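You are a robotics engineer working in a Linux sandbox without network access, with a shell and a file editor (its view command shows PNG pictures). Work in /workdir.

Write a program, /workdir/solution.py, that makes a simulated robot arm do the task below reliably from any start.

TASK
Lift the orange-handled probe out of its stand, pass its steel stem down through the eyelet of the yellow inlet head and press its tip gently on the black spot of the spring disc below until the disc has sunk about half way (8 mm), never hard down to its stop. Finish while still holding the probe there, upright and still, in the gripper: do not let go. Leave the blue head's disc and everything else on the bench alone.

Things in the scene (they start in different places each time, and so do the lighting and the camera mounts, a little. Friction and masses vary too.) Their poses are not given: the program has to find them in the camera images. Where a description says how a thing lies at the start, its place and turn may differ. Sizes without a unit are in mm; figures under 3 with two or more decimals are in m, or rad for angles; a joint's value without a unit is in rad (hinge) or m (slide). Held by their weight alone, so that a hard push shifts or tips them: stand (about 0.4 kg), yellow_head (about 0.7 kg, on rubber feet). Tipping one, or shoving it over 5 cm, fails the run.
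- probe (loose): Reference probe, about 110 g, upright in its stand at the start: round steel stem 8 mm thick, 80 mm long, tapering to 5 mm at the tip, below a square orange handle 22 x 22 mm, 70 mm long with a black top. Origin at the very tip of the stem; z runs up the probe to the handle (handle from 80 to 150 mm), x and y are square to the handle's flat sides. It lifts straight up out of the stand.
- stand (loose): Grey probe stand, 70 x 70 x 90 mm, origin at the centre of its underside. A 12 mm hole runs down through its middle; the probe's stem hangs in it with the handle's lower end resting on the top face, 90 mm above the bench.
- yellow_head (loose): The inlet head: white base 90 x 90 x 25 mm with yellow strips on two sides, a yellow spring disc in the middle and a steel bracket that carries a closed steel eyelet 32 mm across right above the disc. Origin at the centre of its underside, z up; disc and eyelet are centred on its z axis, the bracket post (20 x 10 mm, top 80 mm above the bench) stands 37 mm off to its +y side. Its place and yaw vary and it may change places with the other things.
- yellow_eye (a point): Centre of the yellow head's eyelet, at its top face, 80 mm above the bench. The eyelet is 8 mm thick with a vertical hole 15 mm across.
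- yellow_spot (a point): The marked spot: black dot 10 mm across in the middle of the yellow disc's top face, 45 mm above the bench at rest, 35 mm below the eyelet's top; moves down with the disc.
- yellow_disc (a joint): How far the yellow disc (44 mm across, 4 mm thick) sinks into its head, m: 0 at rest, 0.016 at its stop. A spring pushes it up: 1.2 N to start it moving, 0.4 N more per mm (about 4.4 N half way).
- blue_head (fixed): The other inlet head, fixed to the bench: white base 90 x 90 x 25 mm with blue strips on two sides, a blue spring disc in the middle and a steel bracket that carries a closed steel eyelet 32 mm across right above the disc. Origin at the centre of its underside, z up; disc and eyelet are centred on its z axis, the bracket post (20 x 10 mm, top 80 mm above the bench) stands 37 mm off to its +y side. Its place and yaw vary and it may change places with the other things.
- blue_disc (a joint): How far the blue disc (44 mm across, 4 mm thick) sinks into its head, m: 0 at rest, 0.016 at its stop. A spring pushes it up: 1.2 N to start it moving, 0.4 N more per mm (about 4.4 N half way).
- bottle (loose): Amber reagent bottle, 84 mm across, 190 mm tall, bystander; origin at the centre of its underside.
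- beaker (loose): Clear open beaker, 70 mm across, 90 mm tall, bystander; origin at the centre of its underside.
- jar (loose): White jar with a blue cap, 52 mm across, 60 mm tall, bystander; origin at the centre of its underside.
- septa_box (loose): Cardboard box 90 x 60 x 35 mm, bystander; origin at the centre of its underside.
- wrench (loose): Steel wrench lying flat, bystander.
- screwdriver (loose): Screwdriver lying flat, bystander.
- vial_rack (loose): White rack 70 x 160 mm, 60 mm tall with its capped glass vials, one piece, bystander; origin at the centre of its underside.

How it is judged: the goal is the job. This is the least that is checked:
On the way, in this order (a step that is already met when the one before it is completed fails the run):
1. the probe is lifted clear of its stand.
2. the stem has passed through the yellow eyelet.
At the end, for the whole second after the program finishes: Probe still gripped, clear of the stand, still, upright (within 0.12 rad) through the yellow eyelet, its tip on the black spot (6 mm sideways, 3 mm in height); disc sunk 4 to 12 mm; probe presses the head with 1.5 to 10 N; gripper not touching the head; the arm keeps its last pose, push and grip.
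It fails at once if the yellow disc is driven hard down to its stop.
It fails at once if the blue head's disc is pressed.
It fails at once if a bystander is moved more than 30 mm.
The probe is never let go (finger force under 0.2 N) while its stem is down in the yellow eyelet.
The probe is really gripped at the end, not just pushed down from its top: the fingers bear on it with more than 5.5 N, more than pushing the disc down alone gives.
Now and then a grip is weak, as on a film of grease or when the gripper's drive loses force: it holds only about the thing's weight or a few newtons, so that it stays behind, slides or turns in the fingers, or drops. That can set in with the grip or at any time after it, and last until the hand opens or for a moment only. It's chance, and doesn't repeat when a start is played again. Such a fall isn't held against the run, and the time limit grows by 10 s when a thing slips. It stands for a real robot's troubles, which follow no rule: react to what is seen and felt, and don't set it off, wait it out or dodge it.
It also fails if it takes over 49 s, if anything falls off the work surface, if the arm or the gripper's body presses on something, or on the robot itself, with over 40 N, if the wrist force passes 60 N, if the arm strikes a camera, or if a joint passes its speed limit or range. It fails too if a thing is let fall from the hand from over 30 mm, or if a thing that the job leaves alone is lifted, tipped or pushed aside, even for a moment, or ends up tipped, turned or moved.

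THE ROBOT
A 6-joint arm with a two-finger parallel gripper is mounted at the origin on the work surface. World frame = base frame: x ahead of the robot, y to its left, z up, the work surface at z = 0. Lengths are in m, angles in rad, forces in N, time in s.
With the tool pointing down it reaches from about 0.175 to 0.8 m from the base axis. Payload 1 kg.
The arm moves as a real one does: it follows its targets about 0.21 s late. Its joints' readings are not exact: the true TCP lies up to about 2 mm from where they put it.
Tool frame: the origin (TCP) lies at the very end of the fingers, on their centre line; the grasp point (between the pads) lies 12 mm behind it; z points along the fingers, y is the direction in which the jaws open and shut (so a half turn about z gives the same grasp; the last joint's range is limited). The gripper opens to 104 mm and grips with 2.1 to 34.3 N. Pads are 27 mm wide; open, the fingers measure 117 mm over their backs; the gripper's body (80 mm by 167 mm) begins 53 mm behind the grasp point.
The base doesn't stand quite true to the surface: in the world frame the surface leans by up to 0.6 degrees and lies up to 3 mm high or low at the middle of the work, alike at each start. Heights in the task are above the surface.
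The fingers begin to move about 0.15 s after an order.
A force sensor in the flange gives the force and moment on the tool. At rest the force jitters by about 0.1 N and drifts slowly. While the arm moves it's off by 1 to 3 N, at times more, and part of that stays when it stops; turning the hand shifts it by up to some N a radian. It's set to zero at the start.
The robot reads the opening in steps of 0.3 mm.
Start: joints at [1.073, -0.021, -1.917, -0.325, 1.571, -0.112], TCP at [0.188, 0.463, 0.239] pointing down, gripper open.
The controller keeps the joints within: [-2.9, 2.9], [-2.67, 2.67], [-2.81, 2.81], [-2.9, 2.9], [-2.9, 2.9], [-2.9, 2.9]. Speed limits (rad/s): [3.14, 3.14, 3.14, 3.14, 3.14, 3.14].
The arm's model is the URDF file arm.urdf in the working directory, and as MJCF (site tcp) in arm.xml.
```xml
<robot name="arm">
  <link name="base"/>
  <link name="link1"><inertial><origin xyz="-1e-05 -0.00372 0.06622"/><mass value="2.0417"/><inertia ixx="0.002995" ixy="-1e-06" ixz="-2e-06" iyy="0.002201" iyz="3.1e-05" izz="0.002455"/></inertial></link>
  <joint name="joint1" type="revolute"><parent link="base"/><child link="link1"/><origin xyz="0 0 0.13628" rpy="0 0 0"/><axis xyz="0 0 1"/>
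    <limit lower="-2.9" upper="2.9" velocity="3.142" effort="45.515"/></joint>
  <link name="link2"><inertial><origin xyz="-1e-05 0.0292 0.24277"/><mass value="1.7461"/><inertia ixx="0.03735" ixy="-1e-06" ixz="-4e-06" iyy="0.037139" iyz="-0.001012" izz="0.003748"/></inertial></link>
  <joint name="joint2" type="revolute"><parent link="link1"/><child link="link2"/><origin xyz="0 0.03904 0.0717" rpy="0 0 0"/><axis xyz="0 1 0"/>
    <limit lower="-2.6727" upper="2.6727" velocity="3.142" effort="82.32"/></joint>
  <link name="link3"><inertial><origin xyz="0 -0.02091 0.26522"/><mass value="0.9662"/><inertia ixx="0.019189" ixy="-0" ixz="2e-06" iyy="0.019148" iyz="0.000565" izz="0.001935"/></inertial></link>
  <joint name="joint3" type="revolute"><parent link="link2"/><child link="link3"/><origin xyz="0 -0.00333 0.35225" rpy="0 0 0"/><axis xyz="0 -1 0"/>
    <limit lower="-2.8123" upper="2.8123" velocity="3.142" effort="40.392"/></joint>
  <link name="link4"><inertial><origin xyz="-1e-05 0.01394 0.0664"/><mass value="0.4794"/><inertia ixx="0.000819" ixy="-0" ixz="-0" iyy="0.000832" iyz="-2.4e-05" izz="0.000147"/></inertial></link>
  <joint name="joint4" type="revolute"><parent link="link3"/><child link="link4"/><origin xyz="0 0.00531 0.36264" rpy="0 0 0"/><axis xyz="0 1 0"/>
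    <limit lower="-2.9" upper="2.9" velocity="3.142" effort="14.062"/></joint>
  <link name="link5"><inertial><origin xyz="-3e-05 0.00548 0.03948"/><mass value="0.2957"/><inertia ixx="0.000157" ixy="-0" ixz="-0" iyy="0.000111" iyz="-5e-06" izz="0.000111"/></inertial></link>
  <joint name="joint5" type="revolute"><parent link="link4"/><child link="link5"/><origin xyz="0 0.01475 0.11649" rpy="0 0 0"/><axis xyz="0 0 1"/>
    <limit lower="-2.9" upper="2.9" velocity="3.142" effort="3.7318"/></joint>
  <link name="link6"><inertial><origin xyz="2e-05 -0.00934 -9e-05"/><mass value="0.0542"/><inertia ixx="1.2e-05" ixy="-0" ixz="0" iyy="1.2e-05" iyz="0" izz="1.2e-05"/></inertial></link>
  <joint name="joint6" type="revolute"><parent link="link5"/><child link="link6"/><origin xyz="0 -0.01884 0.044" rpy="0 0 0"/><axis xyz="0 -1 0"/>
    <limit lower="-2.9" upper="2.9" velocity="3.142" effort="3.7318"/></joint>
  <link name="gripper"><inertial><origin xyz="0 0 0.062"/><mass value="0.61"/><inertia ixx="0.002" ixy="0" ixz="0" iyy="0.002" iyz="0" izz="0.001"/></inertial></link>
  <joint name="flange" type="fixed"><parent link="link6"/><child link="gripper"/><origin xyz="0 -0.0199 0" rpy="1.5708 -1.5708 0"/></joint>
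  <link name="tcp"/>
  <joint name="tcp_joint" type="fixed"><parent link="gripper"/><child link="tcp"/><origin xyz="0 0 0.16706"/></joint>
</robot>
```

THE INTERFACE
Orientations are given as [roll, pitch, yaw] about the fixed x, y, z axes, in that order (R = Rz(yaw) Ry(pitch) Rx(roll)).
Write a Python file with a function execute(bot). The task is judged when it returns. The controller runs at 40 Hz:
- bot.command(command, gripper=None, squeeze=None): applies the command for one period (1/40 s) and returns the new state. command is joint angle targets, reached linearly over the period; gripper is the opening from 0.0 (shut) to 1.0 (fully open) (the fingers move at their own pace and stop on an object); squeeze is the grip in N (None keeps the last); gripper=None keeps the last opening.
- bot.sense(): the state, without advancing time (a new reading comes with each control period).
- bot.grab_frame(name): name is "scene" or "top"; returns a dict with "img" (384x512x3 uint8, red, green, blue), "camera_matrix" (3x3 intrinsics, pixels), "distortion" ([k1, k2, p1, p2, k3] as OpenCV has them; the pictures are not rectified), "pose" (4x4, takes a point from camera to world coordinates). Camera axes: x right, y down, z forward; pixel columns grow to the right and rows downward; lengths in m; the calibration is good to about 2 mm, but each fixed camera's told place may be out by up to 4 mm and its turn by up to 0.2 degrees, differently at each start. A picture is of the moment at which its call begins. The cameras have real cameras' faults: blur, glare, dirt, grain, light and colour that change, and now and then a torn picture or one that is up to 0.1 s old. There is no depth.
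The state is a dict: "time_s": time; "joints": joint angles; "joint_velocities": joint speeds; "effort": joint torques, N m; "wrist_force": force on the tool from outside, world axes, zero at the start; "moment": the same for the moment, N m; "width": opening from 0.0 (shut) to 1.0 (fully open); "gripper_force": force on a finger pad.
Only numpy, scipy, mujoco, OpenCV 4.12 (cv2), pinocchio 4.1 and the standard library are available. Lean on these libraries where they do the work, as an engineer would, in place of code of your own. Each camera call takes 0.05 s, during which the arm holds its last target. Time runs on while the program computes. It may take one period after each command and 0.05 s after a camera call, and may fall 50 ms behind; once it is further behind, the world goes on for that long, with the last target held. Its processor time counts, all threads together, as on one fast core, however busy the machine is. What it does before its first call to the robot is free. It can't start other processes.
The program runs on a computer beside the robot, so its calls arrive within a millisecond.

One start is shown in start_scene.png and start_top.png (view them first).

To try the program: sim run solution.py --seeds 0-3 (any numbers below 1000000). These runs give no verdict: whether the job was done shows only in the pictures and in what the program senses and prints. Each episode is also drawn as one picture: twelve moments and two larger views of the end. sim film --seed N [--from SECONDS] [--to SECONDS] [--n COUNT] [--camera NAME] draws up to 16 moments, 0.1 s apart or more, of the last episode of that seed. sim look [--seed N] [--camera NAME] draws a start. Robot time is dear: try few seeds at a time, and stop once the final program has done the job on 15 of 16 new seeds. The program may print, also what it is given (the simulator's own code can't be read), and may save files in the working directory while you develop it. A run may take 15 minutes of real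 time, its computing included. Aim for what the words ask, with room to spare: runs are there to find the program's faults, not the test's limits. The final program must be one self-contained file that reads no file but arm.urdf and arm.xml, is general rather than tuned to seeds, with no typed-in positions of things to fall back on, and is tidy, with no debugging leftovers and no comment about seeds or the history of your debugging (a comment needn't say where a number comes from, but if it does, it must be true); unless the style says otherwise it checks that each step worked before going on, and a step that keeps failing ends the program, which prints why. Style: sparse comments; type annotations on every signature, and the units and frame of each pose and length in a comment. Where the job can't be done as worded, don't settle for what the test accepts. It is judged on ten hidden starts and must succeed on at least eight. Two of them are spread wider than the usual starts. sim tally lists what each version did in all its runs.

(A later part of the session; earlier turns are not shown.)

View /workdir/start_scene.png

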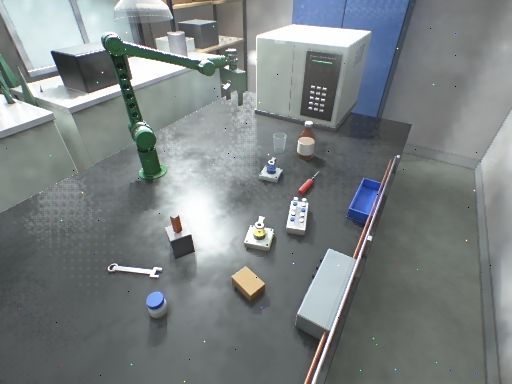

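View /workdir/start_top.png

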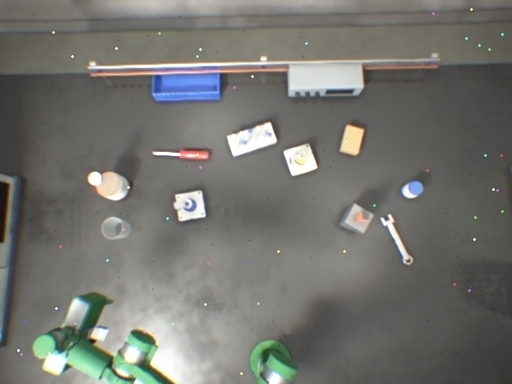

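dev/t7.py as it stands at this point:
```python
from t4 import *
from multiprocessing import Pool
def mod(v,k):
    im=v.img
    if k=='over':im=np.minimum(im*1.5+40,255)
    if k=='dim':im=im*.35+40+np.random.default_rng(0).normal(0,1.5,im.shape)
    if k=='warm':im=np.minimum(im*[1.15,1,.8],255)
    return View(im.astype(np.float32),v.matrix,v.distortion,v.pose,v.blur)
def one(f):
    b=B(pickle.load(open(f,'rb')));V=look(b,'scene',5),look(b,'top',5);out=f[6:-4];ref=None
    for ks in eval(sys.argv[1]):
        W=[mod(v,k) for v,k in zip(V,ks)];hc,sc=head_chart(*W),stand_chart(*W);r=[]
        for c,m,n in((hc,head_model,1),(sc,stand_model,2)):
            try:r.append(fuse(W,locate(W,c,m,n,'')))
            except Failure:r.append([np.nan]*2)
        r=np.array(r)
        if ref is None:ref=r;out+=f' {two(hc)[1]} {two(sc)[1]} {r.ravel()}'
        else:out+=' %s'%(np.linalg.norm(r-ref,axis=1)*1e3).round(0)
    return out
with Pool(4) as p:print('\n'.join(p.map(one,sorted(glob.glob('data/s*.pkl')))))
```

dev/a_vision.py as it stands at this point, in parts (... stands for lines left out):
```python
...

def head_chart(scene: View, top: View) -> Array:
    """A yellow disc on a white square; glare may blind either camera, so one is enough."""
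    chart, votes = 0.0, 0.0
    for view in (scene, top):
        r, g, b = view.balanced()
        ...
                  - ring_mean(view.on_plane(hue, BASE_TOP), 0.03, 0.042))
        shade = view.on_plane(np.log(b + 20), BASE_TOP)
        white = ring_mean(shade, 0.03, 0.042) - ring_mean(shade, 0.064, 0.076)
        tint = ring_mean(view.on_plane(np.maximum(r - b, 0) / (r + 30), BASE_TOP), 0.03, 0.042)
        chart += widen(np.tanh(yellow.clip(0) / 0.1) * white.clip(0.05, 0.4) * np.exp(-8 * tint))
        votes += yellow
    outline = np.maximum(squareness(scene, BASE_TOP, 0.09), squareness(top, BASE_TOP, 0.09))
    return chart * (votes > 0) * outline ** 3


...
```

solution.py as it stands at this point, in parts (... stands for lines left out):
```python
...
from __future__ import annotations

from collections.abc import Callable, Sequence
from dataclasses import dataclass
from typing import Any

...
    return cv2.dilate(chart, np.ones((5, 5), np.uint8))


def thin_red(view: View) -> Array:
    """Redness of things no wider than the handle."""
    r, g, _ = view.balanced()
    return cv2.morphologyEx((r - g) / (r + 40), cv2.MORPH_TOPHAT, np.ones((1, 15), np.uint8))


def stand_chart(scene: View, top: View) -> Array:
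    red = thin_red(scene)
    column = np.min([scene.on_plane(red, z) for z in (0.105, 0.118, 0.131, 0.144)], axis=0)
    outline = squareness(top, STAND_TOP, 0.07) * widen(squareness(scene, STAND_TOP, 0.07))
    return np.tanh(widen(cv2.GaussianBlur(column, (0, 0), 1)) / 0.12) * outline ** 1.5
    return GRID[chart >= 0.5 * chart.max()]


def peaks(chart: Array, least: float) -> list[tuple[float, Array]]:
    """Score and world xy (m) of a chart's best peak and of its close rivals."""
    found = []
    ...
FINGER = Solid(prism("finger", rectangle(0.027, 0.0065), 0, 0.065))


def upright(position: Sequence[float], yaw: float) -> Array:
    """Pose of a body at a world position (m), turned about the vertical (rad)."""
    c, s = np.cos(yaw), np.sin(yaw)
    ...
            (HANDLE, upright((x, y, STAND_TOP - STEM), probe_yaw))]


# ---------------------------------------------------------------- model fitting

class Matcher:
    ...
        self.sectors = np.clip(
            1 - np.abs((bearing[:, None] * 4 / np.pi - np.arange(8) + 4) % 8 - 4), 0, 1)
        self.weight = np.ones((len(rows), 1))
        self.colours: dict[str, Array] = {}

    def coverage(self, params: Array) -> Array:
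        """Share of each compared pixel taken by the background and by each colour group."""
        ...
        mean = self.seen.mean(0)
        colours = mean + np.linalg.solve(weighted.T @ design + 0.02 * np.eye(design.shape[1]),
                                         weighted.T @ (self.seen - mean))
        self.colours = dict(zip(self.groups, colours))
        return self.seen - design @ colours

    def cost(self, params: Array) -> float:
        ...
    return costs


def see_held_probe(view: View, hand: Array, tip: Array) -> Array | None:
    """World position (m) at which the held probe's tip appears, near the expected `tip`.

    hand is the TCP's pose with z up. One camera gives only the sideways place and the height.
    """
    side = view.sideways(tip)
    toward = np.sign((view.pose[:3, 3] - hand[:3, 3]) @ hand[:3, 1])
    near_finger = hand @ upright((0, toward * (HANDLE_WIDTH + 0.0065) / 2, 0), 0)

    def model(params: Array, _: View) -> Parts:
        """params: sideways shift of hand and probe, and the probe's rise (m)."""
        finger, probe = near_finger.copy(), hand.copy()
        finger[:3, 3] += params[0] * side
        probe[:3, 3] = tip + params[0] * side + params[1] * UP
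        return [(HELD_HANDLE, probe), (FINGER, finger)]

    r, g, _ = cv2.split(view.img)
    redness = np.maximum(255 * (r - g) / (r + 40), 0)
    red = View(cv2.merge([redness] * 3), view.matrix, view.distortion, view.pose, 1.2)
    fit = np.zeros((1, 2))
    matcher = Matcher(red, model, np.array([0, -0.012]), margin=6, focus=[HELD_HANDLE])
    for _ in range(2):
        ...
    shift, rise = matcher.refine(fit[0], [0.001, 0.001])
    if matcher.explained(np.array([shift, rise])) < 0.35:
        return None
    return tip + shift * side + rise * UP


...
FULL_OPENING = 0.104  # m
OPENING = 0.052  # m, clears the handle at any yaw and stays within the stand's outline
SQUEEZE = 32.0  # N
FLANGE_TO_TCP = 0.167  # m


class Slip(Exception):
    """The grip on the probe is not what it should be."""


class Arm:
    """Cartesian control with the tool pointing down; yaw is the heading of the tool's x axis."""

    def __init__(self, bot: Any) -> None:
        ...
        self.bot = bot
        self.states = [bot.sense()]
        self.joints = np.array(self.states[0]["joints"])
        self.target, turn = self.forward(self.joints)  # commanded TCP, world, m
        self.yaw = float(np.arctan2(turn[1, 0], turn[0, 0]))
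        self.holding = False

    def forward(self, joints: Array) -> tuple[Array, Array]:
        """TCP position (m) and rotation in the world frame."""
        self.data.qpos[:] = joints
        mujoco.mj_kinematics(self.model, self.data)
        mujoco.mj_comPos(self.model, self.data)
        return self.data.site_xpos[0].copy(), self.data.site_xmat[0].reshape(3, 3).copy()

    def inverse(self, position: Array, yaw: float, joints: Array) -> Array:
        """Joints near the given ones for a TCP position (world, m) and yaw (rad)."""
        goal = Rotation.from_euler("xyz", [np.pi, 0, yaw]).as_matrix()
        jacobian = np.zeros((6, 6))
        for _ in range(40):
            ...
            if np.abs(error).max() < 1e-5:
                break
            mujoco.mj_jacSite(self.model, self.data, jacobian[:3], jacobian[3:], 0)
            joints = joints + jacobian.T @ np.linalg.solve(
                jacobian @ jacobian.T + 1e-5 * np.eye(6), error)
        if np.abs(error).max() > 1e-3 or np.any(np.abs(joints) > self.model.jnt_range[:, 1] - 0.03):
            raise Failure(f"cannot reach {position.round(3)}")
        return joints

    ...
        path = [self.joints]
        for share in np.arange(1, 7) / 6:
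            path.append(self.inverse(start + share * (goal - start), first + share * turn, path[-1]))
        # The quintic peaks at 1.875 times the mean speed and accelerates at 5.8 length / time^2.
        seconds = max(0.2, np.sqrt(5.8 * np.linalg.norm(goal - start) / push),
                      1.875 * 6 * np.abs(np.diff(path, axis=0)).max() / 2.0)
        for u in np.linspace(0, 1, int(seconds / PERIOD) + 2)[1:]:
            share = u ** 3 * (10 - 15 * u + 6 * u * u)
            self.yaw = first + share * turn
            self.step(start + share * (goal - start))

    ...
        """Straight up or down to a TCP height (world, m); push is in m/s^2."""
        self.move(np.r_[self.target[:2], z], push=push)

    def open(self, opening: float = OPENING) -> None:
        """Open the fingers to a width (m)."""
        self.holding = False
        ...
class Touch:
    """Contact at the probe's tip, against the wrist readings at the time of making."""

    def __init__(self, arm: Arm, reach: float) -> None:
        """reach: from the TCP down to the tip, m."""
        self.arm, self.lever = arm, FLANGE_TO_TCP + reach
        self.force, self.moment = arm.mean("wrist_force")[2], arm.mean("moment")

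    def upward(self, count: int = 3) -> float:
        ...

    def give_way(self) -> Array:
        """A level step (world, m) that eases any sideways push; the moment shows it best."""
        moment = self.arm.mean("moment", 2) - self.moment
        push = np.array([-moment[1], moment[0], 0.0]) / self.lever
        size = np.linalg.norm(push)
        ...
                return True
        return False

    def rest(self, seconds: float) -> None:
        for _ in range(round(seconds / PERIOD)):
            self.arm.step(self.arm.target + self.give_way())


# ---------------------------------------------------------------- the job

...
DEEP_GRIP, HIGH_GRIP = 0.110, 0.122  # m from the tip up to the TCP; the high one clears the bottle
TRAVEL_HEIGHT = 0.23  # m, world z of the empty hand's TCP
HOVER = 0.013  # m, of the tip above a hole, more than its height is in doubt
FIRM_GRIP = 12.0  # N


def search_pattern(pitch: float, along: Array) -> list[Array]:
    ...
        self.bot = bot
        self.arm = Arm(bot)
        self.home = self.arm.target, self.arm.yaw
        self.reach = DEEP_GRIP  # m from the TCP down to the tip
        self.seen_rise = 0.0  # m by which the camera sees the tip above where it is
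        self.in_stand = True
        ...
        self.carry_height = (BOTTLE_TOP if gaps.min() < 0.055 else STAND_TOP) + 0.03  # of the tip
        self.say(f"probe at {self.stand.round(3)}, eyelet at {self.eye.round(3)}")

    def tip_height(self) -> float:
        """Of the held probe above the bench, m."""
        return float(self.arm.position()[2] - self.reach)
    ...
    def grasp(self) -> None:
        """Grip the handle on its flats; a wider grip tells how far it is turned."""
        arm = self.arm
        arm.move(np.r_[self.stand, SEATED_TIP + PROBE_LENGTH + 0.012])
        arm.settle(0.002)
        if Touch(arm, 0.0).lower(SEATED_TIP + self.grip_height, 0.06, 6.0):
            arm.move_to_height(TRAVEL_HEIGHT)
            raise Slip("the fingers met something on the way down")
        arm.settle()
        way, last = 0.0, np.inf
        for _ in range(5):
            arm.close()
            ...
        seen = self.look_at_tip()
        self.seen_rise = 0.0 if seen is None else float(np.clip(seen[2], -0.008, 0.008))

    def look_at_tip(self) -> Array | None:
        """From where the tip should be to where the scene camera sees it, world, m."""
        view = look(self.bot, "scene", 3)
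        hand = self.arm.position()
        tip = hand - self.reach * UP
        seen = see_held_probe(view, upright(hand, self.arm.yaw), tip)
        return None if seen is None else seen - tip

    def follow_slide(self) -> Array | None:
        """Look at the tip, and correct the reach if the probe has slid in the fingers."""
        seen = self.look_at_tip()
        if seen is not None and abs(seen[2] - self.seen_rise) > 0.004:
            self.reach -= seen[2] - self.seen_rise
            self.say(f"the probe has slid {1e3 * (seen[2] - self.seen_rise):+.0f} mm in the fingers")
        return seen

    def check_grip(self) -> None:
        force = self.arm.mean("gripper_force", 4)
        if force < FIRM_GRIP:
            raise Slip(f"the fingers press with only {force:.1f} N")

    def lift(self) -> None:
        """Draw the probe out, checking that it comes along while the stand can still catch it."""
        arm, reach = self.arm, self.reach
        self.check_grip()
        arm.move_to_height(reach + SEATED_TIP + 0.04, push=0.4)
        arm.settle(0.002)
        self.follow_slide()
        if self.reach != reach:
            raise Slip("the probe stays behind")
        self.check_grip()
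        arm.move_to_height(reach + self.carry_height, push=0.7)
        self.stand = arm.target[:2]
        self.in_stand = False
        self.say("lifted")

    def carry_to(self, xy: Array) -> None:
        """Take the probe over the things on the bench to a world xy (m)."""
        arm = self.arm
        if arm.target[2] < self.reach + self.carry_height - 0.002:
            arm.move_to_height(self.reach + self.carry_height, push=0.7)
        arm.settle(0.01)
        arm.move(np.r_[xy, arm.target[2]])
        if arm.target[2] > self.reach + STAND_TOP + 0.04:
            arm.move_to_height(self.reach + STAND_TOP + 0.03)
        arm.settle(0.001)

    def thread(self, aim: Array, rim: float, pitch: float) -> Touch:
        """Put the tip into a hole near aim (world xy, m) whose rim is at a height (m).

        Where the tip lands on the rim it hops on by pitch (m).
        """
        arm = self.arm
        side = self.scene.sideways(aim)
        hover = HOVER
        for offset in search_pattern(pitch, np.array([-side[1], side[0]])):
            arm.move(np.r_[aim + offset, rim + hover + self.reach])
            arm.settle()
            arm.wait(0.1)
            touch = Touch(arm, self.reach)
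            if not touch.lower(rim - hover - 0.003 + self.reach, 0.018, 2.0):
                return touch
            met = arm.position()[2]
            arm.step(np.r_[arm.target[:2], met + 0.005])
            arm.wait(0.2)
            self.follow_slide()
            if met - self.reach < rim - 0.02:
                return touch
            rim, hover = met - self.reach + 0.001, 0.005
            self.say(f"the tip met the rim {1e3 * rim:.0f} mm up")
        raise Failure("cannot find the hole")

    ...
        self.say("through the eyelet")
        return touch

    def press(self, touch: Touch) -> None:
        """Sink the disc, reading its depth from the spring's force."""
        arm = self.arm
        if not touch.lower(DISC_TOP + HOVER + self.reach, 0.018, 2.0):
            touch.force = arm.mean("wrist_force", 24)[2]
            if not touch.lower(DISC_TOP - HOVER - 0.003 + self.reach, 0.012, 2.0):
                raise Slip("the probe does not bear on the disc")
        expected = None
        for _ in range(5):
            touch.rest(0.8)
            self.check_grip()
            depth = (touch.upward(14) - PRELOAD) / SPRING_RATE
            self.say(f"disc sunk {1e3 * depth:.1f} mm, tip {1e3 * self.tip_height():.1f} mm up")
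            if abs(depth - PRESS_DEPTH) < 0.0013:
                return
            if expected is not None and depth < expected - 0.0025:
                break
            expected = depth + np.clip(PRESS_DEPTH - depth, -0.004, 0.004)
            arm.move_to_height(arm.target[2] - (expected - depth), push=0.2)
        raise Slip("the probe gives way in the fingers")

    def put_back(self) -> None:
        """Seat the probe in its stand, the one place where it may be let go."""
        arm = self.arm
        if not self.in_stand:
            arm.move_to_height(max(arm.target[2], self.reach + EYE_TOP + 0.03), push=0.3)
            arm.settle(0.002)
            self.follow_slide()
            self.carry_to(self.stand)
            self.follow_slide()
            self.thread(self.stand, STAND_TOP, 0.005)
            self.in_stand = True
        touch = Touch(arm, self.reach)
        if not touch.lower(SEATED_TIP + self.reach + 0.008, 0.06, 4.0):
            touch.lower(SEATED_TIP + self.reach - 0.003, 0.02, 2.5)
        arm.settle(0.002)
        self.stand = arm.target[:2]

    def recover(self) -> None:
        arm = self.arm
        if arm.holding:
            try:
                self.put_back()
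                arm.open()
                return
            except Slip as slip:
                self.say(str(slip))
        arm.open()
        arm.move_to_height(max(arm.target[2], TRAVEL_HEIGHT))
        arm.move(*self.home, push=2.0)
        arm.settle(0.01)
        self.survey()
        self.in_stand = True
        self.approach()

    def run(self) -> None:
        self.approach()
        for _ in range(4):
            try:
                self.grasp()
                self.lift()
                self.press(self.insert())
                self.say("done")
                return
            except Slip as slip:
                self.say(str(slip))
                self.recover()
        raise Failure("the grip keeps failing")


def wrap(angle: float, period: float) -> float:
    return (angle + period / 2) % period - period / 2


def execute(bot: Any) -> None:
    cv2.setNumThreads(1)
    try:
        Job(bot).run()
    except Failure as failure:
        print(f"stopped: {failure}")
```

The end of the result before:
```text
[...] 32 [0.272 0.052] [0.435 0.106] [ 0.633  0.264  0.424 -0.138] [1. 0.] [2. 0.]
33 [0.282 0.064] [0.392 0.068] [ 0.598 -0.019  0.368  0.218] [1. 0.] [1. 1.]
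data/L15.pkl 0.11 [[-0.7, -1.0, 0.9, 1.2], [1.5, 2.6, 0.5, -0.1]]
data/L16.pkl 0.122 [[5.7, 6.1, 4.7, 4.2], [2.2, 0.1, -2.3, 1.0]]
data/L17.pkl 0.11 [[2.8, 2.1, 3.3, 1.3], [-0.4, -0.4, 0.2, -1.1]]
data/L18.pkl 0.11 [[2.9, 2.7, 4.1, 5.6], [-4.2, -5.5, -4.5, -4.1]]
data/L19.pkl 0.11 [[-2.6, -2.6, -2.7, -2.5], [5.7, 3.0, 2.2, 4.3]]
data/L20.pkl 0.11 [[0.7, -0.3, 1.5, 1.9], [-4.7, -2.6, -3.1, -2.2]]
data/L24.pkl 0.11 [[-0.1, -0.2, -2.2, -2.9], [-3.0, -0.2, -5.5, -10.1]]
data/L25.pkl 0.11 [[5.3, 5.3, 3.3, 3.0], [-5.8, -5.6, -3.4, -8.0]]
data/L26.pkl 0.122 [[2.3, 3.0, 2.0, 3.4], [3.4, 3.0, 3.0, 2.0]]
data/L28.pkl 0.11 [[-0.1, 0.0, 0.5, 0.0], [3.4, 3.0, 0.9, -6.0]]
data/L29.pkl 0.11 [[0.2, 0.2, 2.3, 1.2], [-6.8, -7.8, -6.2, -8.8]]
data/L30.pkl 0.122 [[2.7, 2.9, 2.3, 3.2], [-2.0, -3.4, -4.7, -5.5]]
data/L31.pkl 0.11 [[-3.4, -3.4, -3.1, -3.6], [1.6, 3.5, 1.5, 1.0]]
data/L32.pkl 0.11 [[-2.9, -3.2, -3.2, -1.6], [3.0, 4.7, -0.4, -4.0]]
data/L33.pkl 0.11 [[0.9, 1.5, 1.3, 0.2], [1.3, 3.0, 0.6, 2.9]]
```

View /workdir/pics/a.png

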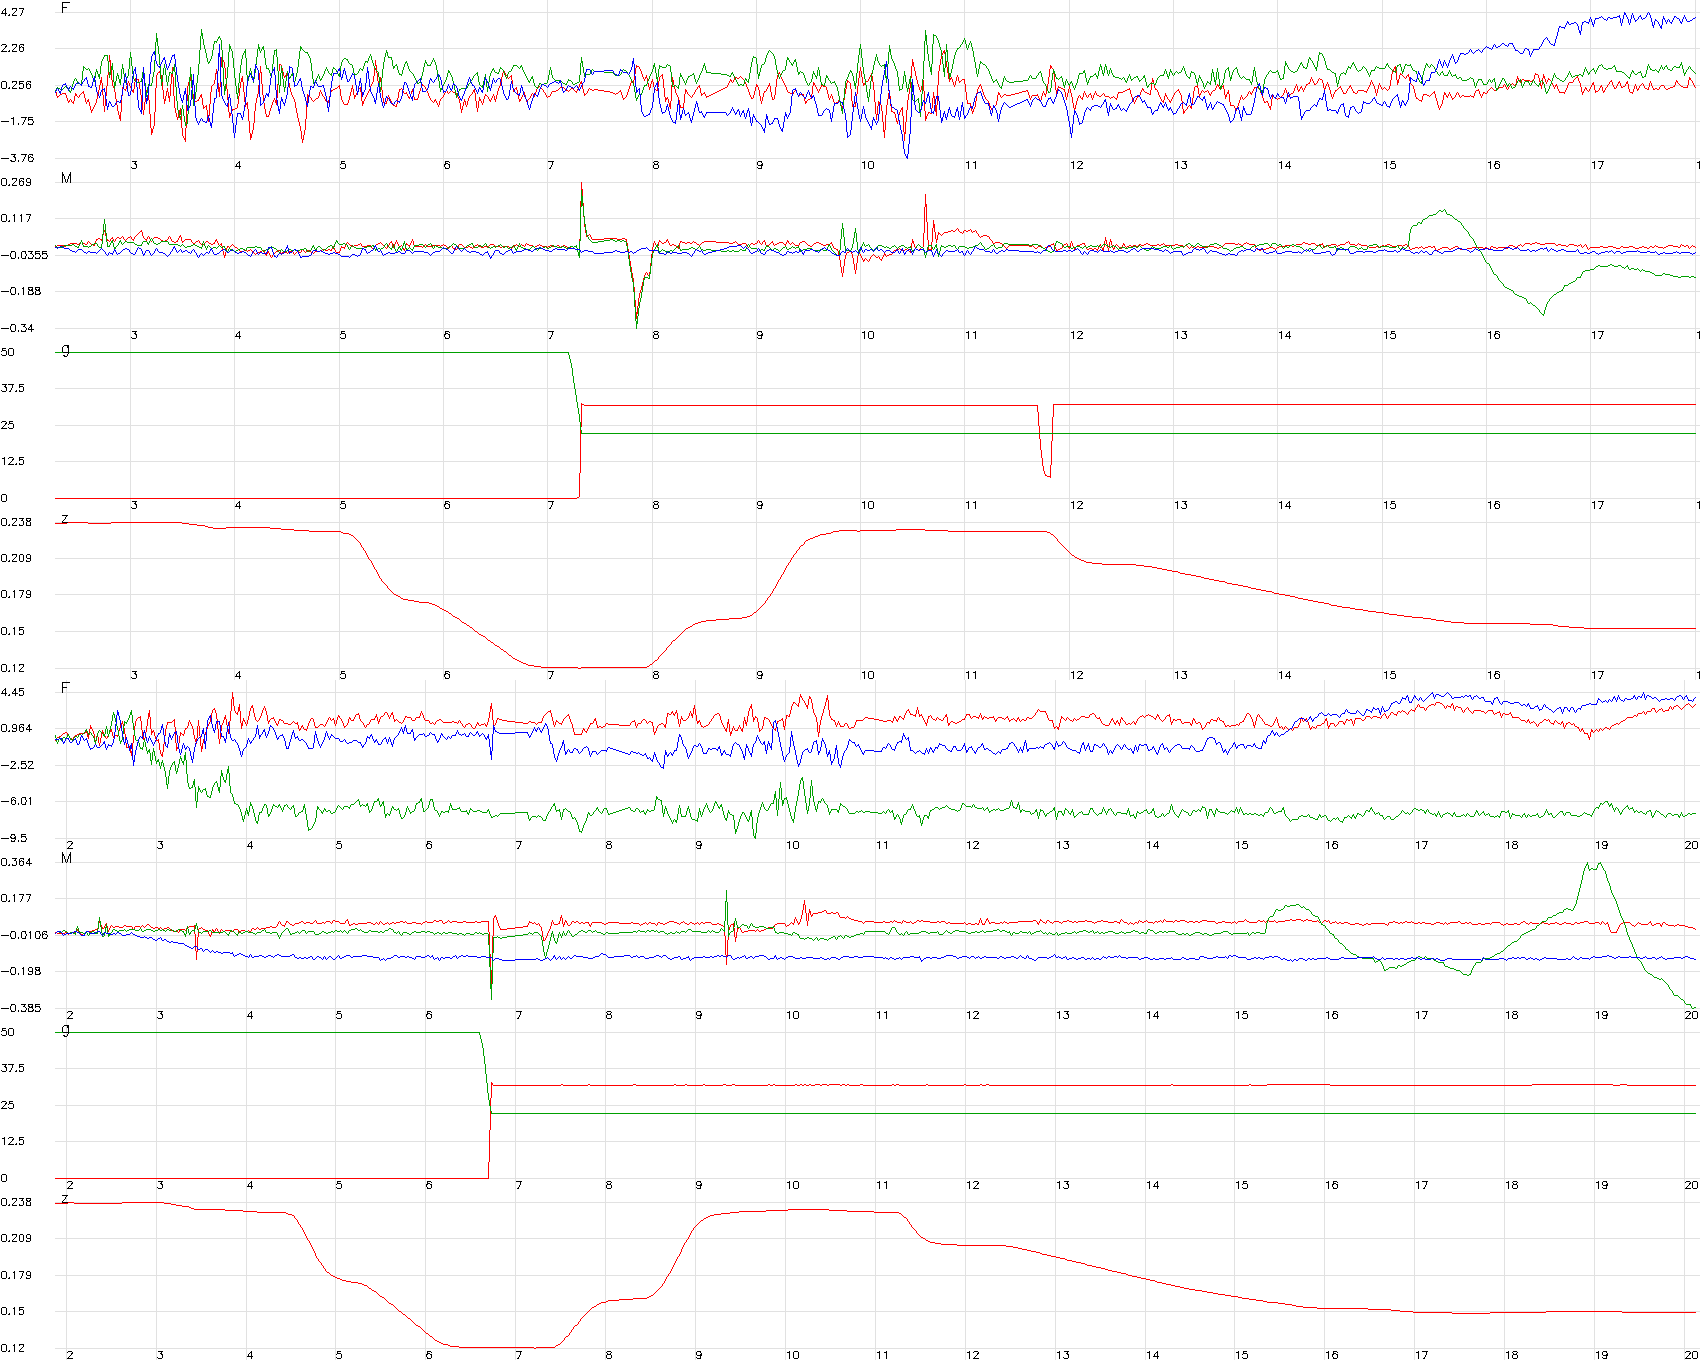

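```bash
cd /workdir; python3 - <<'E'
s=open('dev/a_vision.py').read()
def rep(a,b):
    global s
    assert s.count(a)==1,(s.count(a),a)
    s=s.replace(a,b)
rep("chart, votes = 0.0, 0.0","chart, votes, tints = 0.0, 0.0, 0.0")
rep("""        tint = ring_mean(view.on_plane(np.maximum(r - b, 0) / (r + 30), BASE_TOP), 0.03, 0.042)
        chart += widen(np.tanh(yellow.clip(0) / 0.1) * white.clip(0.05, 0.4) * np.exp(-8 * tint))
        votes += yellow
""","""        warmth = np.minimum(r - b, view.img[..., 0] - view.img[..., 2]).clip(0) / (r + 30)
        tint = ring_mean(view.on_plane(warmth, BASE_TOP), 0.03, 0.042)
        chart += widen(np.tanh(yellow.clip(0) / 0.1) * white.clip(0.05, 0.4) * np.exp(-5 * tint))
        votes += yellow
        tints += tint
""")
rep("chart * (votes > 0) * outline ** 3","chart * (votes > 0) * np.exp(-4 * tints) * outline ** 3")
rep("def peaks(",'''def fallen_chart(before: Sequence[View], after: Sequence[View]) -> Array:
    """Orange that has newly appeared at bench level."""
    gains = []
    for old, new in zip(before, after):
        was, now = (v.on_plane(redness(v), HANDLE_WIDTH * 0.75) for v in (old, new))
        gains.append(cv2.GaussianBlur((now - widen(was)).clip(0), (0, 0), 0.016 / CELL))
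    return np.sqrt((gains[0] + 0.01) * gains[1])


def peaks(''')
a=s.index("def thin_red");b=s.index("def stand_chart")
s=s[:a]+'''def redness(view: View) -> Array:
    r, g, _ = view.balanced()
    return (r - g) / (r + 40)


'''+s[b:]
rep("    red = thin_red(scene)\n",'''    """A thin red column over a square."""
    red = cv2.morphologyEx(redness(scene), cv2.MORPH_TOPHAT, np.ones((1, 15), np.uint8))
''')
rep("def upright(",'''# The fallen probe lies along its body x axis, tip ahead, origin under the middle of the handle.
LYING_HANDLE = Solid(prism("handle", rectangle(PROBE_LENGTH - STEM, HANDLE_WIDTH), 0, HANDLE_WIDTH))
LYING_STEM = Solid([lid("stem", rectangle(STEM, 0.008) + [PROBE_LENGTH / 2, 0], HANDLE_WIDTH / 2)])


def upright(''')
s=s.replace("0.065))\n\n\n# The fallen","0.065))\n# The fallen")
rep("# ---------------------------------------------------------------- model fitting",'''def fallen_model(params: Array, view: View) -> Parts:
    """params: world x, y of the handle's middle (m) and the heading of the tip (rad)."""
    pose = upright((params[0], params[1], 0), params[2])
    return [(LYING_STEM, pose), (LYING_HANDLE, pose)]


# ---------------------------------------------------------------- model fitting''')
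rep("def see_held_probe(view: View, hand: Array, tip: Array)",'''def locate_fallen(views: Sequence[View], chart: Array) -> Array:
    """World x, y of a fallen probe's handle (m) and the heading of its tip (rad)."""
    peak = GRID[np.unravel_index(chart.argmax(), chart.shape)]
    fits = np.tile(np.r_[peak, 0.0], (len(views), 1))
    matchers = [Matcher(view, fallen_model, fits[0], 9, [LYING_HANDLE]) for view in views]
    for _ in range(2):
        fits = scan(matchers, fits, 2, np.arange(24) * np.pi / 12)
        for axis in (0, 1):
            fits = scan(matchers, fits, axis, np.arange(-3, 4) * 0.004)
    ways = []
    for turn in (0.0, np.pi):
        way, gain = fits + [0, 0, turn], 0.0
        for i, view in enumerate(views):
            way[i] = Matcher(view, fallen_model, way[i]).refine(way[i], [0.0015, 0.0015, 0.03])
            stem = Matcher(view, fallen_model, way[i], 3, [LYING_STEM])
            gain += stem.cost(way[i] + [0, 0, np.pi]) - stem.cost(way[i])
        ways.append((gain, way))
    fits = max(ways, key=lambda entry: entry[0])[1]
    if np.linalg.norm(fits[0, :2] - fits[1, :2]) > 0.022:
        return fits[1]
    return np.r_[fuse(views, fits), fits[1, 2]]


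def see_held_probe(view: View, hand: Array, probe: Array)''')
rep('''    """World position (m) at which the held probe's tip appears, near the expected `tip`.

    hand is the TCP's pose with z up. One camera gives only the sideways place and the height.
    """
    side = view.sideways(tip)
''','''    """Shift (world, m) from the held probe's expected pose to where it appears; None if unclear.

    hand is the TCP's pose with z turned back along the fingers. One camera gives only the
    sideways and the vertical part of the shift.
    """
    side = view.sideways(probe[:2, 3])
''')
rep('''        finger, probe = near_finger.copy(), hand.copy()
        finger[:3, 3] += params[0] * side
        probe[:3, 3] = tip + params[0] * side + params[1] * UP
        return [(HELD_HANDLE, probe), (FINGER, finger)]

    r, g, _ = cv2.split(view.img)
    redness = np.maximum(255 * (r - g) / (r + 40), 0)
    red = View(cv2.merge([redness] * 3), view.matrix, view.distortion, view.pose, 1.2)
''','''        return [(HELD_HANDLE, upright(params[0] * side + params[1] * UP, 0) @ probe),
                (FINGER, upright(params[0] * side, 0) @ near_finger)]

    r, g, _ = cv2.split(view.img)
    red = replace(view, img=cv2.merge([np.maximum(255 * (r - g) / (r + 40), 0)] * 3), blur=1.2)
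''')
rep("return tip + shift * side + rise * UP","return shift * side + rise * UP")
rep("import dataclass","import dataclass, replace")
rep("        self.colours: dict[str, Array] = {}\n","")
rep("        self.colours = dict(zip(self.groups, colours))\n","")
open('dev/a_vision.py','w').write(s)

s=open('dev/b_control.py').read()
rep('''    """Cartesian control with the tool pointing down; yaw is the heading of the tool's x axis."""''',
'''    """Cartesian control of the hand's point, which is the TCP unless `inset` moves it back."""''')
rep('''        self.target, turn = self.forward(self.joints)  # commanded TCP, world, m
        self.yaw = float(np.arctan2(turn[1, 0], turn[0, 0]))
''','''        self.inset = 0.0  # m back along the fingers
        self.target, turn = self.forward(self.joints)  # commanded point, world, m
        self.pitch = 0.0  # rad; 0 points the fingers down, pi / 2 holds them level
        self.yaw = float(np.arctan2(turn[1, 0], turn[0, 0]))  # rad, world
''')
rep('''        """TCP position (m) and rotation in the world frame."""''','''        """The hand's point (m) and the tool's rotation, world frame."""''')
rep('''        return self.data.site_xpos[0].copy(), self.data.site_xmat[0].reshape(3, 3).copy()
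''','''        turn = self.data.site_xmat[0].reshape(3, 3).copy()
        return self.data.site_xpos[0] - self.inset * turn[:, 2], turn
''')
rep('[np.pi, 0, yaw]).as_matrix()','[np.pi, self.pitch, yaw]).as_matrix()')
rep('''            joints = joints + jacobian.T @ np.linalg.solve(
                jacobian @ jacobian.T + 1e-5 * np.eye(6), error)
''','''            change = jacobian.T @ np.linalg.solve(jacobian @ jacobian.T + 1e-5 * np.eye(6), error)
            joints = joints + change / max(1, np.abs(change).max() / 0.3)
''')
rep('''            raise Failure(f"cannot reach''','''            raise OutOfReach(f"cannot reach''')
rep('''class Arm:''','''class OutOfReach(Failure):
    """No joint angles within their limits give the pose."""


def ease(seconds: float) -> Array:
    """Share of a move done after each period. It peaks at 1.875 times its mean speed."""
    u = np.linspace(0, 1, int(seconds / PERIOD) + 2)[1:]
    return u ** 3 * (10 - 15 * u + 6 * u * u)


def wrap(angle: float, period: float) -> float:
    return (angle + period / 2) % period - period / 2


class Arm:''')
rep('''def wrap(angle: float, period: float) -> float:
    return (angle + period / 2) % period - period / 2


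def execute''','def execute')
rep('''        # The quintic peaks at 1.875 times the mean speed and accelerates at 5.8 length / time^2.
''','')
rep('''.max() / 2.0)
        for u in np.linspace(0, 1, int(seconds / PERIOD) + 2)[1:]:
            share = u ** 3 * (10 - 15 * u + 6 * u * u)
''','''.max() / JOINT_SPEED)
        for share in ease(seconds):
''')
rep('''    def open(self''','''    def level_hand(self, goal: Array, inset: float) -> None:
        """Flip the wrist so that the fingers point away from the base and the tool's x axis down.

        The hand's new point, inset (m) behind the TCP, ends at goal (world, m).
        """
        start, bearing = self.joints, np.arctan2(goal[1], goal[0])
        self.inset, self.pitch, self.yaw, self.target = inset, np.pi / 2, bearing + np.pi, goal
        guess = np.array([bearing, 0.0, -1.9, np.pi - 1.9, -np.pi / 2, 0.0])
        end = self.inverse(goal, self.yaw, guess)
        for share in ease(1.875 * np.abs(end - start).max() / JOINT_SPEED):
            self.joints = start + share * (end - start)
            self.step()

    def open(self''')
rep("FLANGE_TO_TCP = 0.167  # m\n","FLANGE_TO_TCP = 0.167  # m\nJOINT_SPEED = 2.0  # rad/s\n")
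rep('''        """reach: from the TCP down to the tip, m."""
        self.arm, self.lever = arm, FLANGE_TO_TCP + reach
''','''        """reach: from the hand's point down to the tip, m."""
        self.arm = arm
        self.lever = FLANGE_TO_TCP * np.cos(arm.pitch) + reach  # m, flange above tip
        self.yielding = True
''')
rep('''        moment = self.arm.mean("moment", 2)''','''        if not self.yielding:
            return np.zeros(3)
        moment = self.arm.mean("moment", 2)''')
rep('''
    def rest(self, seconds: float) -> None:
        for _ in range(round(seconds / PERIOD)):
            self.arm.step(self.arm.target + self.give_way())
''','')
rep('''    def __init__(self, arm: Arm, reach: float) -> None:
        """reach: from the hand's point down to the tip, m."""
        self.arm = arm
''','''    def __init__(self, arm: Arm, reach: float, yielding: bool = True) -> None:
        """reach: from the hand's point down to the tip, m."""
        self.arm, self.yielding = arm, yielding
''')
rep("        self.yielding = True\n","")
rep("Touch(arm, 0.0).lower","Touch(arm, 0.0, yielding=False).lower")
a=s.index("        self.reach = DEEP_GRIP");b=s.index("    def tip_height")
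s=s[:a]+'''        self.reach = DEEP_GRIP  # m from the hand's point down to the tip
        self.seen_rise = 0.0  # m by which the camera sees the tip above where it is
        self.in_stand = True
        self.fallen: Array | None = None  # world x, y (m) and heading (rad) of a dropped probe
        self.first_views: Sequence[View] = ()

    def say(self, text: str) -> None:
        print(f"{self.bot.sense()['time_s']:5.1f} s  {text}")

    def survey(self) -> None:
        """Find things on the bench; the places kept are world xy, m."""
        views = self.scene, top = look(self.bot, "scene", 5), look(self.bot, "top", 5)
        head = locate(views, head_chart(*views), head_model, 1, "yellow head")
        self.eye, self.eye_in_scene = fuse(views, head), head[0, :2]
        if self.first_views and (chart := fallen_chart(self.first_views, views)).max() > 0.025:
            self.fallen = locate_fallen(views, chart)
            self.say(f"the probe lies at {self.fallen.round(3)}")
            return
        stand = locate(views, stand_chart(*views), stand_model, 2, "probe in its stand")
        self.first_views, self.fallen, self.in_stand = views, None, True
        self.stand = fuse(views, stand)
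        self.yaw_costs = handle_yaw_costs(views, stand)
        bottle = bottle_places(self.scene, top)
        bottle = bottle[np.linalg.norm(bottle - self.stand, axis=1) > 0.06]
        route = np.linspace(self.stand, self.eye, 30)
        gaps = np.linalg.norm(bottle[:, None] - route, axis=2) if len(bottle) else np.zeros((1, 1))
        self.grip_height = HIGH_GRIP if gaps[:, 0].min() < 0.13 else DEEP_GRIP
        self.carry_height = (BOTTLE_TOP if gaps.min() < 0.055 else STAND_TOP) + 0.03  # of the tip
        self.say(f"probe at {self.stand.round(3)}, eyelet at {self.eye.round(3)}")

    def get_ready(self) -> None:
        """Survey the bench, a second time if need be, and go to the probe if it is in its stand."""
        try:
            self.survey()
        except Failure:
            self.survey()
        if self.fallen is None:
            self.approach()

'''+s[b:]
a=s.index("    def look_at_tip");b=s.index("    def carry_to")
s=s[:a]+'''    def look_at_tip(self) -> Array | None:
        """From where the tip should be to where the scene camera sees it, world, m."""
        arm = self.arm
        view = look(self.bot, "scene", 3)
        point, turn = arm.forward(arm.states[-1]["joints"])
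        hand = upright(point + arm.inset * turn[:, 2], 0)
        hand[:3, :3] = turn * [1, -1, -1]
        return see_held_probe(view, hand, upright(point - self.reach * UP, arm.yaw))

    def follow_slide(self) -> Array | None:
        """Look at the tip, and correct the reach if the probe has slid in the fingers."""
        seen = self.look_at_tip()
        if seen is not None and abs(slide := seen[2] - self.seen_rise) > 0.006:
            self.reach -= slide
            self.say(f"the probe has slid {1e3 * slide:+.0f} mm in the fingers")
        return seen

    def check_grip(self) -> None:
        force = np.median([state["gripper_force"] for state in self.arm.states[-13:]])
        if force < FIRM_GRIP:
            raise Slip(f"the fingers press with only {force:.1f} N")

    def comes_along(self, rise: float) -> bool:
        """Raise the hand by `rise` (m) and see whether the probe follows."""
        reach = self.reach
        self.arm.move_to_height(self.arm.target[2] + rise, push=0.4)
        self.arm.settle(0.002)
        self.follow_slide()
        return self.reach - reach < max(0.01, rise / 2)

    def lift(self) -> None:
        """Draw the probe out, checking that it comes along while the stand can still catch it."""
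        self.check_grip()
        if not self.comes_along(0.024):
            raise Slip("the probe stays behind")
        self.check_grip()
        self.arm.move_to_height(self.reach + self.carry_height, push=0.7)
        self.stand = self.arm.target[:2]
        self.in_stand = False
        self.say("lifted")

    def pick_up_fallen(self) -> None:
        """Take the lying handle from above, then level the hand so that the probe hangs upright."""
        arm = self.arm
        x, y, heading = self.fallen
        over = np.array([x, y, TRAVEL_HEIGHT])
        yaw = arm.yaw + wrap(heading - arm.yaw, 2 * np.pi)
        arm.step(gripper=0.046 / FULL_OPENING)
        try:
            arm.move(over, yaw, push=2.0)
        except OutOfReach:
            arm.move(over, yaw - np.copysign(2 * np.pi, yaw - arm.yaw), push=2.0)
        arm.move_to_height(0.06)
        arm.settle(0.002)
        touch = Touch(arm, 0.0, yielding=False)
        if touch.lower(0.012, 0.05, 4.0) or not touch.lower(-0.012, 0.015, 3.0):
            raise Failure("cannot get the fingers down round the fallen probe")
        arm.step(arm.position() + FINGER_GAP * UP)
        arm.wait(0.4)
        arm.close()
        if abs(arm.width() - HANDLE_WIDTH) > 0.003:
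            raise Slip("the fingers missed the fallen probe")
        arm.holding = True
        arm.move_to_height(0.28, push=0.7)
        self.reach = (STEM + PROBE_LENGTH) / 2
        arm.level_hand(np.r_[self.eye, self.reach + BOTTLE_TOP + 0.03],
                       HANDLE_WIDTH / 2 - FINGER_GAP)
        self.say("picked the probe up again")

'''+s[b:]
rep("FIRM_GRIP = 12.0  # N\n","FINGER_GAP = 0.002  # m between fingertips and bench when taking a fallen probe\nFIRM_GRIP = 12.0  # N\n")
a=s.index("    def press(");b=s.index("def execute")
s=s[:a]+'''    def press(self, touch: Touch) -> None:
        """Sink the disc, reading its depth from the spring's force."""
        arm = self.arm
        met = touch.lower(DISC_TOP + HOVER + self.reach, 0.022, 2.0)
        touch.yielding = False
        if not met:
            touch.force = float(np.median([s["wrist_force"][2] for s in arm.states[-40:]]))
            if not touch.lower(DISC_TOP - HOVER - 0.003 + self.reach, 0.012, 2.0):
                raise Slip("the probe does not bear on the disc")
        lost = 0.0  # m of the hand's travel that the disc did not follow
        expected = -np.inf
        for _ in range(6):
            arm.wait(0.8)
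            self.check_grip()
            depth = (touch.upward(14) - PRELOAD) / SPRING_RATE
            self.say(f"disc sunk {1e3 * depth:.1f} mm, tip {1e3 * self.tip_height():.1f} mm up")
            if abs(depth - PRESS_DEPTH) < 0.0015:
                return
            lost += max(expected - depth, 0.0)
            if lost > 0.005:
                break
            expected = depth + np.clip(PRESS_DEPTH - depth, -0.004, 0.004)
            arm.move_to_height(arm.target[2] - (expected - depth), push=0.2)
        raise Slip("the probe gives way in the fingers")

    def withdraw(self) -> None:
        """Draw the stem up out of the eyelet, where it must not be let go."""
        arm = self.arm
        if self.tip_height() < EYE_TOP:
            low = arm.target[2]
            if not self.comes_along(0.024):
                arm.move_to_height(low + 0.008, push=0.2)
                raise Failure("the grip is too weak to press the disc or to lift the probe out")
            arm.move_to_height(self.reach + STAND_TOP + 0.03, push=0.3)
            arm.settle(0.002)
            self.follow_slide()

    def put_back(self) -> None:
        """Seat the probe in its stand, the one place where it may be let go."""
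        arm = self.arm
        if not self.in_stand:
            self.withdraw()
            self.carry_to(self.stand)
            self.follow_slide()
            self.thread(self.stand, STAND_TOP, 0.005)
            self.in_stand = True
        touch = Touch(arm, self.reach)
        if not touch.lower(SEATED_TIP + self.reach + 0.01, 0.06, 4.0):
            touch.lower(SEATED_TIP + self.reach - 0.006, 0.02, 2.5)
        arm.step(arm.position())
        arm.wait(0.2)
        self.stand = arm.target[:2]

    def recover(self) -> None:
        """Get back to an open hand and a probe whose place is known."""
        arm = self.arm
        if arm.pitch:
            raise Failure("the grip failed again after the probe was picked up from the bench")
        if arm.holding and self.fallen is None:
            try:
                self.put_back()
                arm.open()
                return
            except Slip as slip:
                self.say(str(slip))
        arm.step(arm.target, gripper=OPENING / FULL_OPENING)
        arm.move_to_height(max(arm.target[2], TRAVEL_HEIGHT))
        arm.move(*self.home, push=2.0)
        arm.settle(0.01)
        self.get_ready()

    def run(self) -> None:
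        self.get_ready()
        for tries_left in (3, 2, 1, 0):
            try:
                if self.fallen is None:
                    self.grasp()
                    self.lift()
                else:
                    self.pick_up_fallen()
                self.press(self.insert())
                self.say("done")
                return
            except Slip as slip:
                self.say(str(slip))
                if tries_left:
                    self.recover()
        raise Failure("the grip keeps failing")


'''+s[b:]
rep('''        arm.move(np.r_[self.stand, SEATED_TIP + PROBE_LENGTH + 0.012])
        arm.settle(0.002)
''','''        arm.move(np.r_[self.stand, min(arm.target[2], SEATED_TIP + PROBE_LENGTH + 0.012)])
        arm.settle(0.002)
''')
rep('''        arm.settle()
        way, last''','''        arm.move_to_height(SEATED_TIP + self.grip_height)
        arm.settle()
        way, last''')
open('dev/b_control.py','w').write(s)
E
cat dev/a_vision.py dev/b_control.py > solution.py
cat > dev/t10.py <<'E'
import sys;sys.path.insert(0,'.')
from solution import *
np.set_printoptions(precision=2,suppress=True)
class F:
    q=np.array([1.073,-0.021,-1.917,-0.325,1.571,-0.112]);log=[]
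    def sense(s):return {'joints':s.q,'width':.3}
    def command(s,q,**k):s.q=q;s.log.append(q);return s.sense()
for eye in ([.35,0],[.36,-.28],[.62,.4],[.68,-.3],[.45,.05]):
  for yaw in (0,2,-1.2):
    f=F();f.log=[];a=Arm(f);a.move(np.array([.5,0,.28]),yaw);n=len(f.log)
    try:
        a.level_hand(np.r_[eye,.335],.009);P=[a.forward(q) for q in f.log[n:]];q=a.joints
        lo=min((p+.115*R[:,0])[2] for p,R in P)
        a.move_to_height(.14);print(eye,yaw,q,a.joints,len(P)*.025,round(lo,3),a.forward(q)[1][:,0])
    except Failure as e:print(eye,yaw,e)
E
python3 dev/t10.py; python3 dev/t7.py "[('',''),('over',''),('','over')]"
```

```text
[0.35, 0] 0 [-0.37 -0.67 -2.21  1.6  -1.94 -0.  ] [-0.37 -0.39 -2.66  0.87 -1.94 -0.  ] 3.3000000000000003 0.22 [ 0. -0. -1.]
[0.35, 0] 2 [-0.37 -0.67 -2.21  1.6  -1.94 -0.  ] [-0.37 -0.39 -2.66  0.87 -1.94 -0.  ] 3.3000000000000003 0.22 [ 0. -0. -1.]
[0.35, 0] -1.2 [-0.37 -0.67 -2.21  1.6  -1.94 -0.  ] [-0.37 -0.39 -2.66  0.87 -1.94 -0.  ] 3.3000000000000003 0.22 [ 0. -0. -1.]
[0.36, -0.28] 0 [-0.88 -0.31 -2.01  1.44 -1.79 -0.  ] [-0.88  0.   -2.37  0.77 -1.79 -0.  ] 3.1500000000000004 0.22 [ 0. -0. -1.]
[0.36, -0.28] 2 [-0.88 -0.31 -2.01  1.44 -1.79 -0.  ] [-0.88  0.   -2.37  0.77 -1.79 -0.  ] 3.1500000000000004 0.22 [ 0. -0. -1.]
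[0.36, -0.28] -1.2 [-0.88 -0.31 -2.01  1.44 -1.79 -0.  ] [-0.88  0.   -2.37  0.77 -1.79 -0.  ] 3.1500000000000004 0.22 [ 0. -0. -1.]
[0.62, 0.4] 0 [ 0.47  0.52 -1.1   1.52 -1.67 -0.  ] [ 0.47  0.69 -1.4   1.05 -1.67 -0.  ] 3.0500000000000003 0.22 [ 0.  0. -1.]
[0.62, 0.4] 2 [ 0.47  0.52 -1.1   1.52 -1.67 -0.  ] [ 0.47  0.69 -1.4   1.05 -1.67 -0.  ] 3.0500000000000003 0.22 [ 0.  0. -1.]
[0.62, 0.4] -1.2 [ 0.47  0.52 -1.1   1.52 -1.67 -0.  ] [ 0.47  0.69 -1.4   1.05 -1.67 -0.  ] 3.0500000000000003 0.22 [ 0.  0. -1.]
[0.68, -0.3] 0 [-0.52  0.54 -1.07  1.53 -1.67 -0.  ] [-0.52  0.7  -1.38  1.06 -1.67 -0.  ] 3.0500000000000003 0.22 [ 0. -0. -1.]
[0.68, -0.3] 2 [-0.52  0.54 -1.07  1.53 -1.67 -0.  ] [-0.52  0.7  -1.38  1.06 -1.67 -0.  ] 3.0500000000000003 0.22 [ 0. -0. -1.]
[0.68, -0.3] -1.2 [-0.52  0.54 -1.07  1.53 -1.67 -0.  ] [-0.52  0.7  -1.38  1.06 -1.67 -0.  ] 3.0500000000000003 0.22 [ 0. -0. -1.]
[0.45, 0.05] 0 [-0.11 -0.32 -2.02  1.44 -1.79 -0.  ] [-0.11 -0.01 -2.38  0.77 -1.79 -0.  ] 3.1750000000000003 0.22 [ 0.  0. -1.]
[0.45, 0.05] 2 [-0.11 -0.32 -2.02  1.44 -1.79 -0.  ] [-0.11 -0.01 -2.38  0.77 -1.79 -0.  ] 3.1750000000000003 0.22 [ 0.  0. -1.]
[0.45, 0.05] -1.2 [-0.11 -0.32 -2.02  1.44 -1.79 -0.  ] [-0.11 -0.01 -2.38  0.77 -1.79 -0.  ] 3.1750000000000003 0.22 [ 0.  0. -1.]
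00 [0.244 0.045] [0.303 0.041] [0.489 0.028 0.593 0.202] [1. 1.] [4. 2.]
01 [0.241 0.053] [0.42  0.092] [0.588 0.314 0.538 0.067] [0. 1.] [5. 2.]
02 [0.287 0.046] [0.349 0.09 ] [ 0.565  0.086  0.527 -0.293] [1. 0.] [0. 1.]
03 [0.259 0.064] [0.461 0.099] [ 0.474  0.318  0.46  -0.093] [0. 0.] [6. 2.]
04 [0.249 0.035] [0.461 0.075] [ 0.484 -0.04   0.511 -0.206] [0. 0.] [1. 1.]
05 [0.254 0.074] [0.449 0.09 ] [ 0.498 -0.13   0.557  0.21 ] [1. 0.] [1. 2.]
06 [0.275 0.029] [0.432 0.076] [ 0.586 -0.378  0.397  0.277] [0. 0.] [1. 2.]
07 [0.268 0.049] [0.353 0.092] [0.411 0.109 0.617 0.229] [1. 0.] [1. 1.]
08 [0.301 0.041] [0.327 0.199] [ 0.366  0.287  0.473 -0.221] [1. 0.] [4. 0.]
09 [0.214 0.057] [0.454 0.027] [ 0.458 -0.079  0.375  0.324] [1. 0.] [4. 4.]
10 [0.287 0.067] [0.44  0.076] [ 0.6   -0.042  0.402  0.242] [0. 1.] [1. 4.]
11 [0.16  0.047] [0.303 0.011] [ 0.434  0.163  0.578 -0.276] [0. 0.] [ 5. nan]
12 [0.249 0.089] [0.392 0.1  ] [0.578 0.034 0.638 0.245] [1. 0.] [3. 6.]
13 [0.333 0.058] [0.41  0.084] [ 0.574 -0.066  0.486  0.316] [1. 0.] [1. 1.]
14 [0.235 0.114] [0.514 0.287] [ 0.561  0.347  0.435 -0.057] [1. 0.] [670.   1.]
15 [0.228 0.067] [0.48  0.073] [ 0.581  0.289  0.606 -0.219] [1. 0.] [5. 0.]
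16 [0.306 0.077] [0.222 0.039] [ 0.509 -0.088  0.573  0.347] [0. 0.] [0. 2.]
17 [0.2   0.057] [0.269 0.179] [ 0.605  0.189  0.544 -0.241] [4. 0.] [277.   1.]
18 [0.155 0.034] [0.433 0.079] [ 0.607  0.334  0.404 -0.183] [0. 0.] [nan  5.]
19 [0.155 0.062] [0.517 0.098] [0.402 0.2   0.48  0.023] [1. 0.] [527.   0.]
20 [0.276 0.083] [0.249 0.143] [ 0.624  0.187  0.432 -0.383] [1. 0.] [2. 1.]
21 [0.303 0.04 ] [0.225 0.07 ] [ 0.414 -0.37   0.568  0.243] [0. 0.] [0. 1.]
22 [0.281 0.035] [0.317 0.086] [ 0.465 -0.266  0.502  0.378] [0. 0.] [2. 1.]
23 [0.235 0.029] [0.44  0.099] [ 0.666 -0.016  0.507 -0.294] [1. 0.] [0. 0.]
24 [0.305 0.051] [0.334 0.177] [ 0.472  0.093  0.44  -0.366] [1. 0.] [5. 0.]
25 [0.31  0.066] [0.416 0.085] [0.497 0.065 0.565 0.232] [0. 0.] [1. 5.]
26 [0.298 0.076] [0.458 0.054] [0.606 0.26  0.614 0.002] [0. 0.] [1. 0.]
27 [0.193 0.063] [0.341 0.125] [ 0.628  0.125  0.446 -0.37 ] [1. 1.] [nan  1.]
28 [0.243 0.054] [0.366 0.172] [0.589 0.41  0.501 0.099] [2. 0.] [2. 1.]
29 [0.385 0.036] [0.265 0.062] [ 0.59   0.047  0.347 -0.263] [1. 0.] [0. 1.]
30 [0.41  0.084] [0.301 0.063] [ 0.457 -0.362  0.561  0.367] [1. 0.] [1. 1.]
31 [0.299 0.084] [0.402 0.089] [ 0.614 -0.052  0.577  0.135] [0. 0.] [4. 1.]
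32 [0.26  0.054] [0.435 0.106] [ 0.633  0.264  0.424 -0.138] [1. 0.] [2. 0.]
33 [0.318 0.065] [0.392 0.068] [ 0.598 -0.019  0.368  0.218] [1. 0.] [1. 1.]
```

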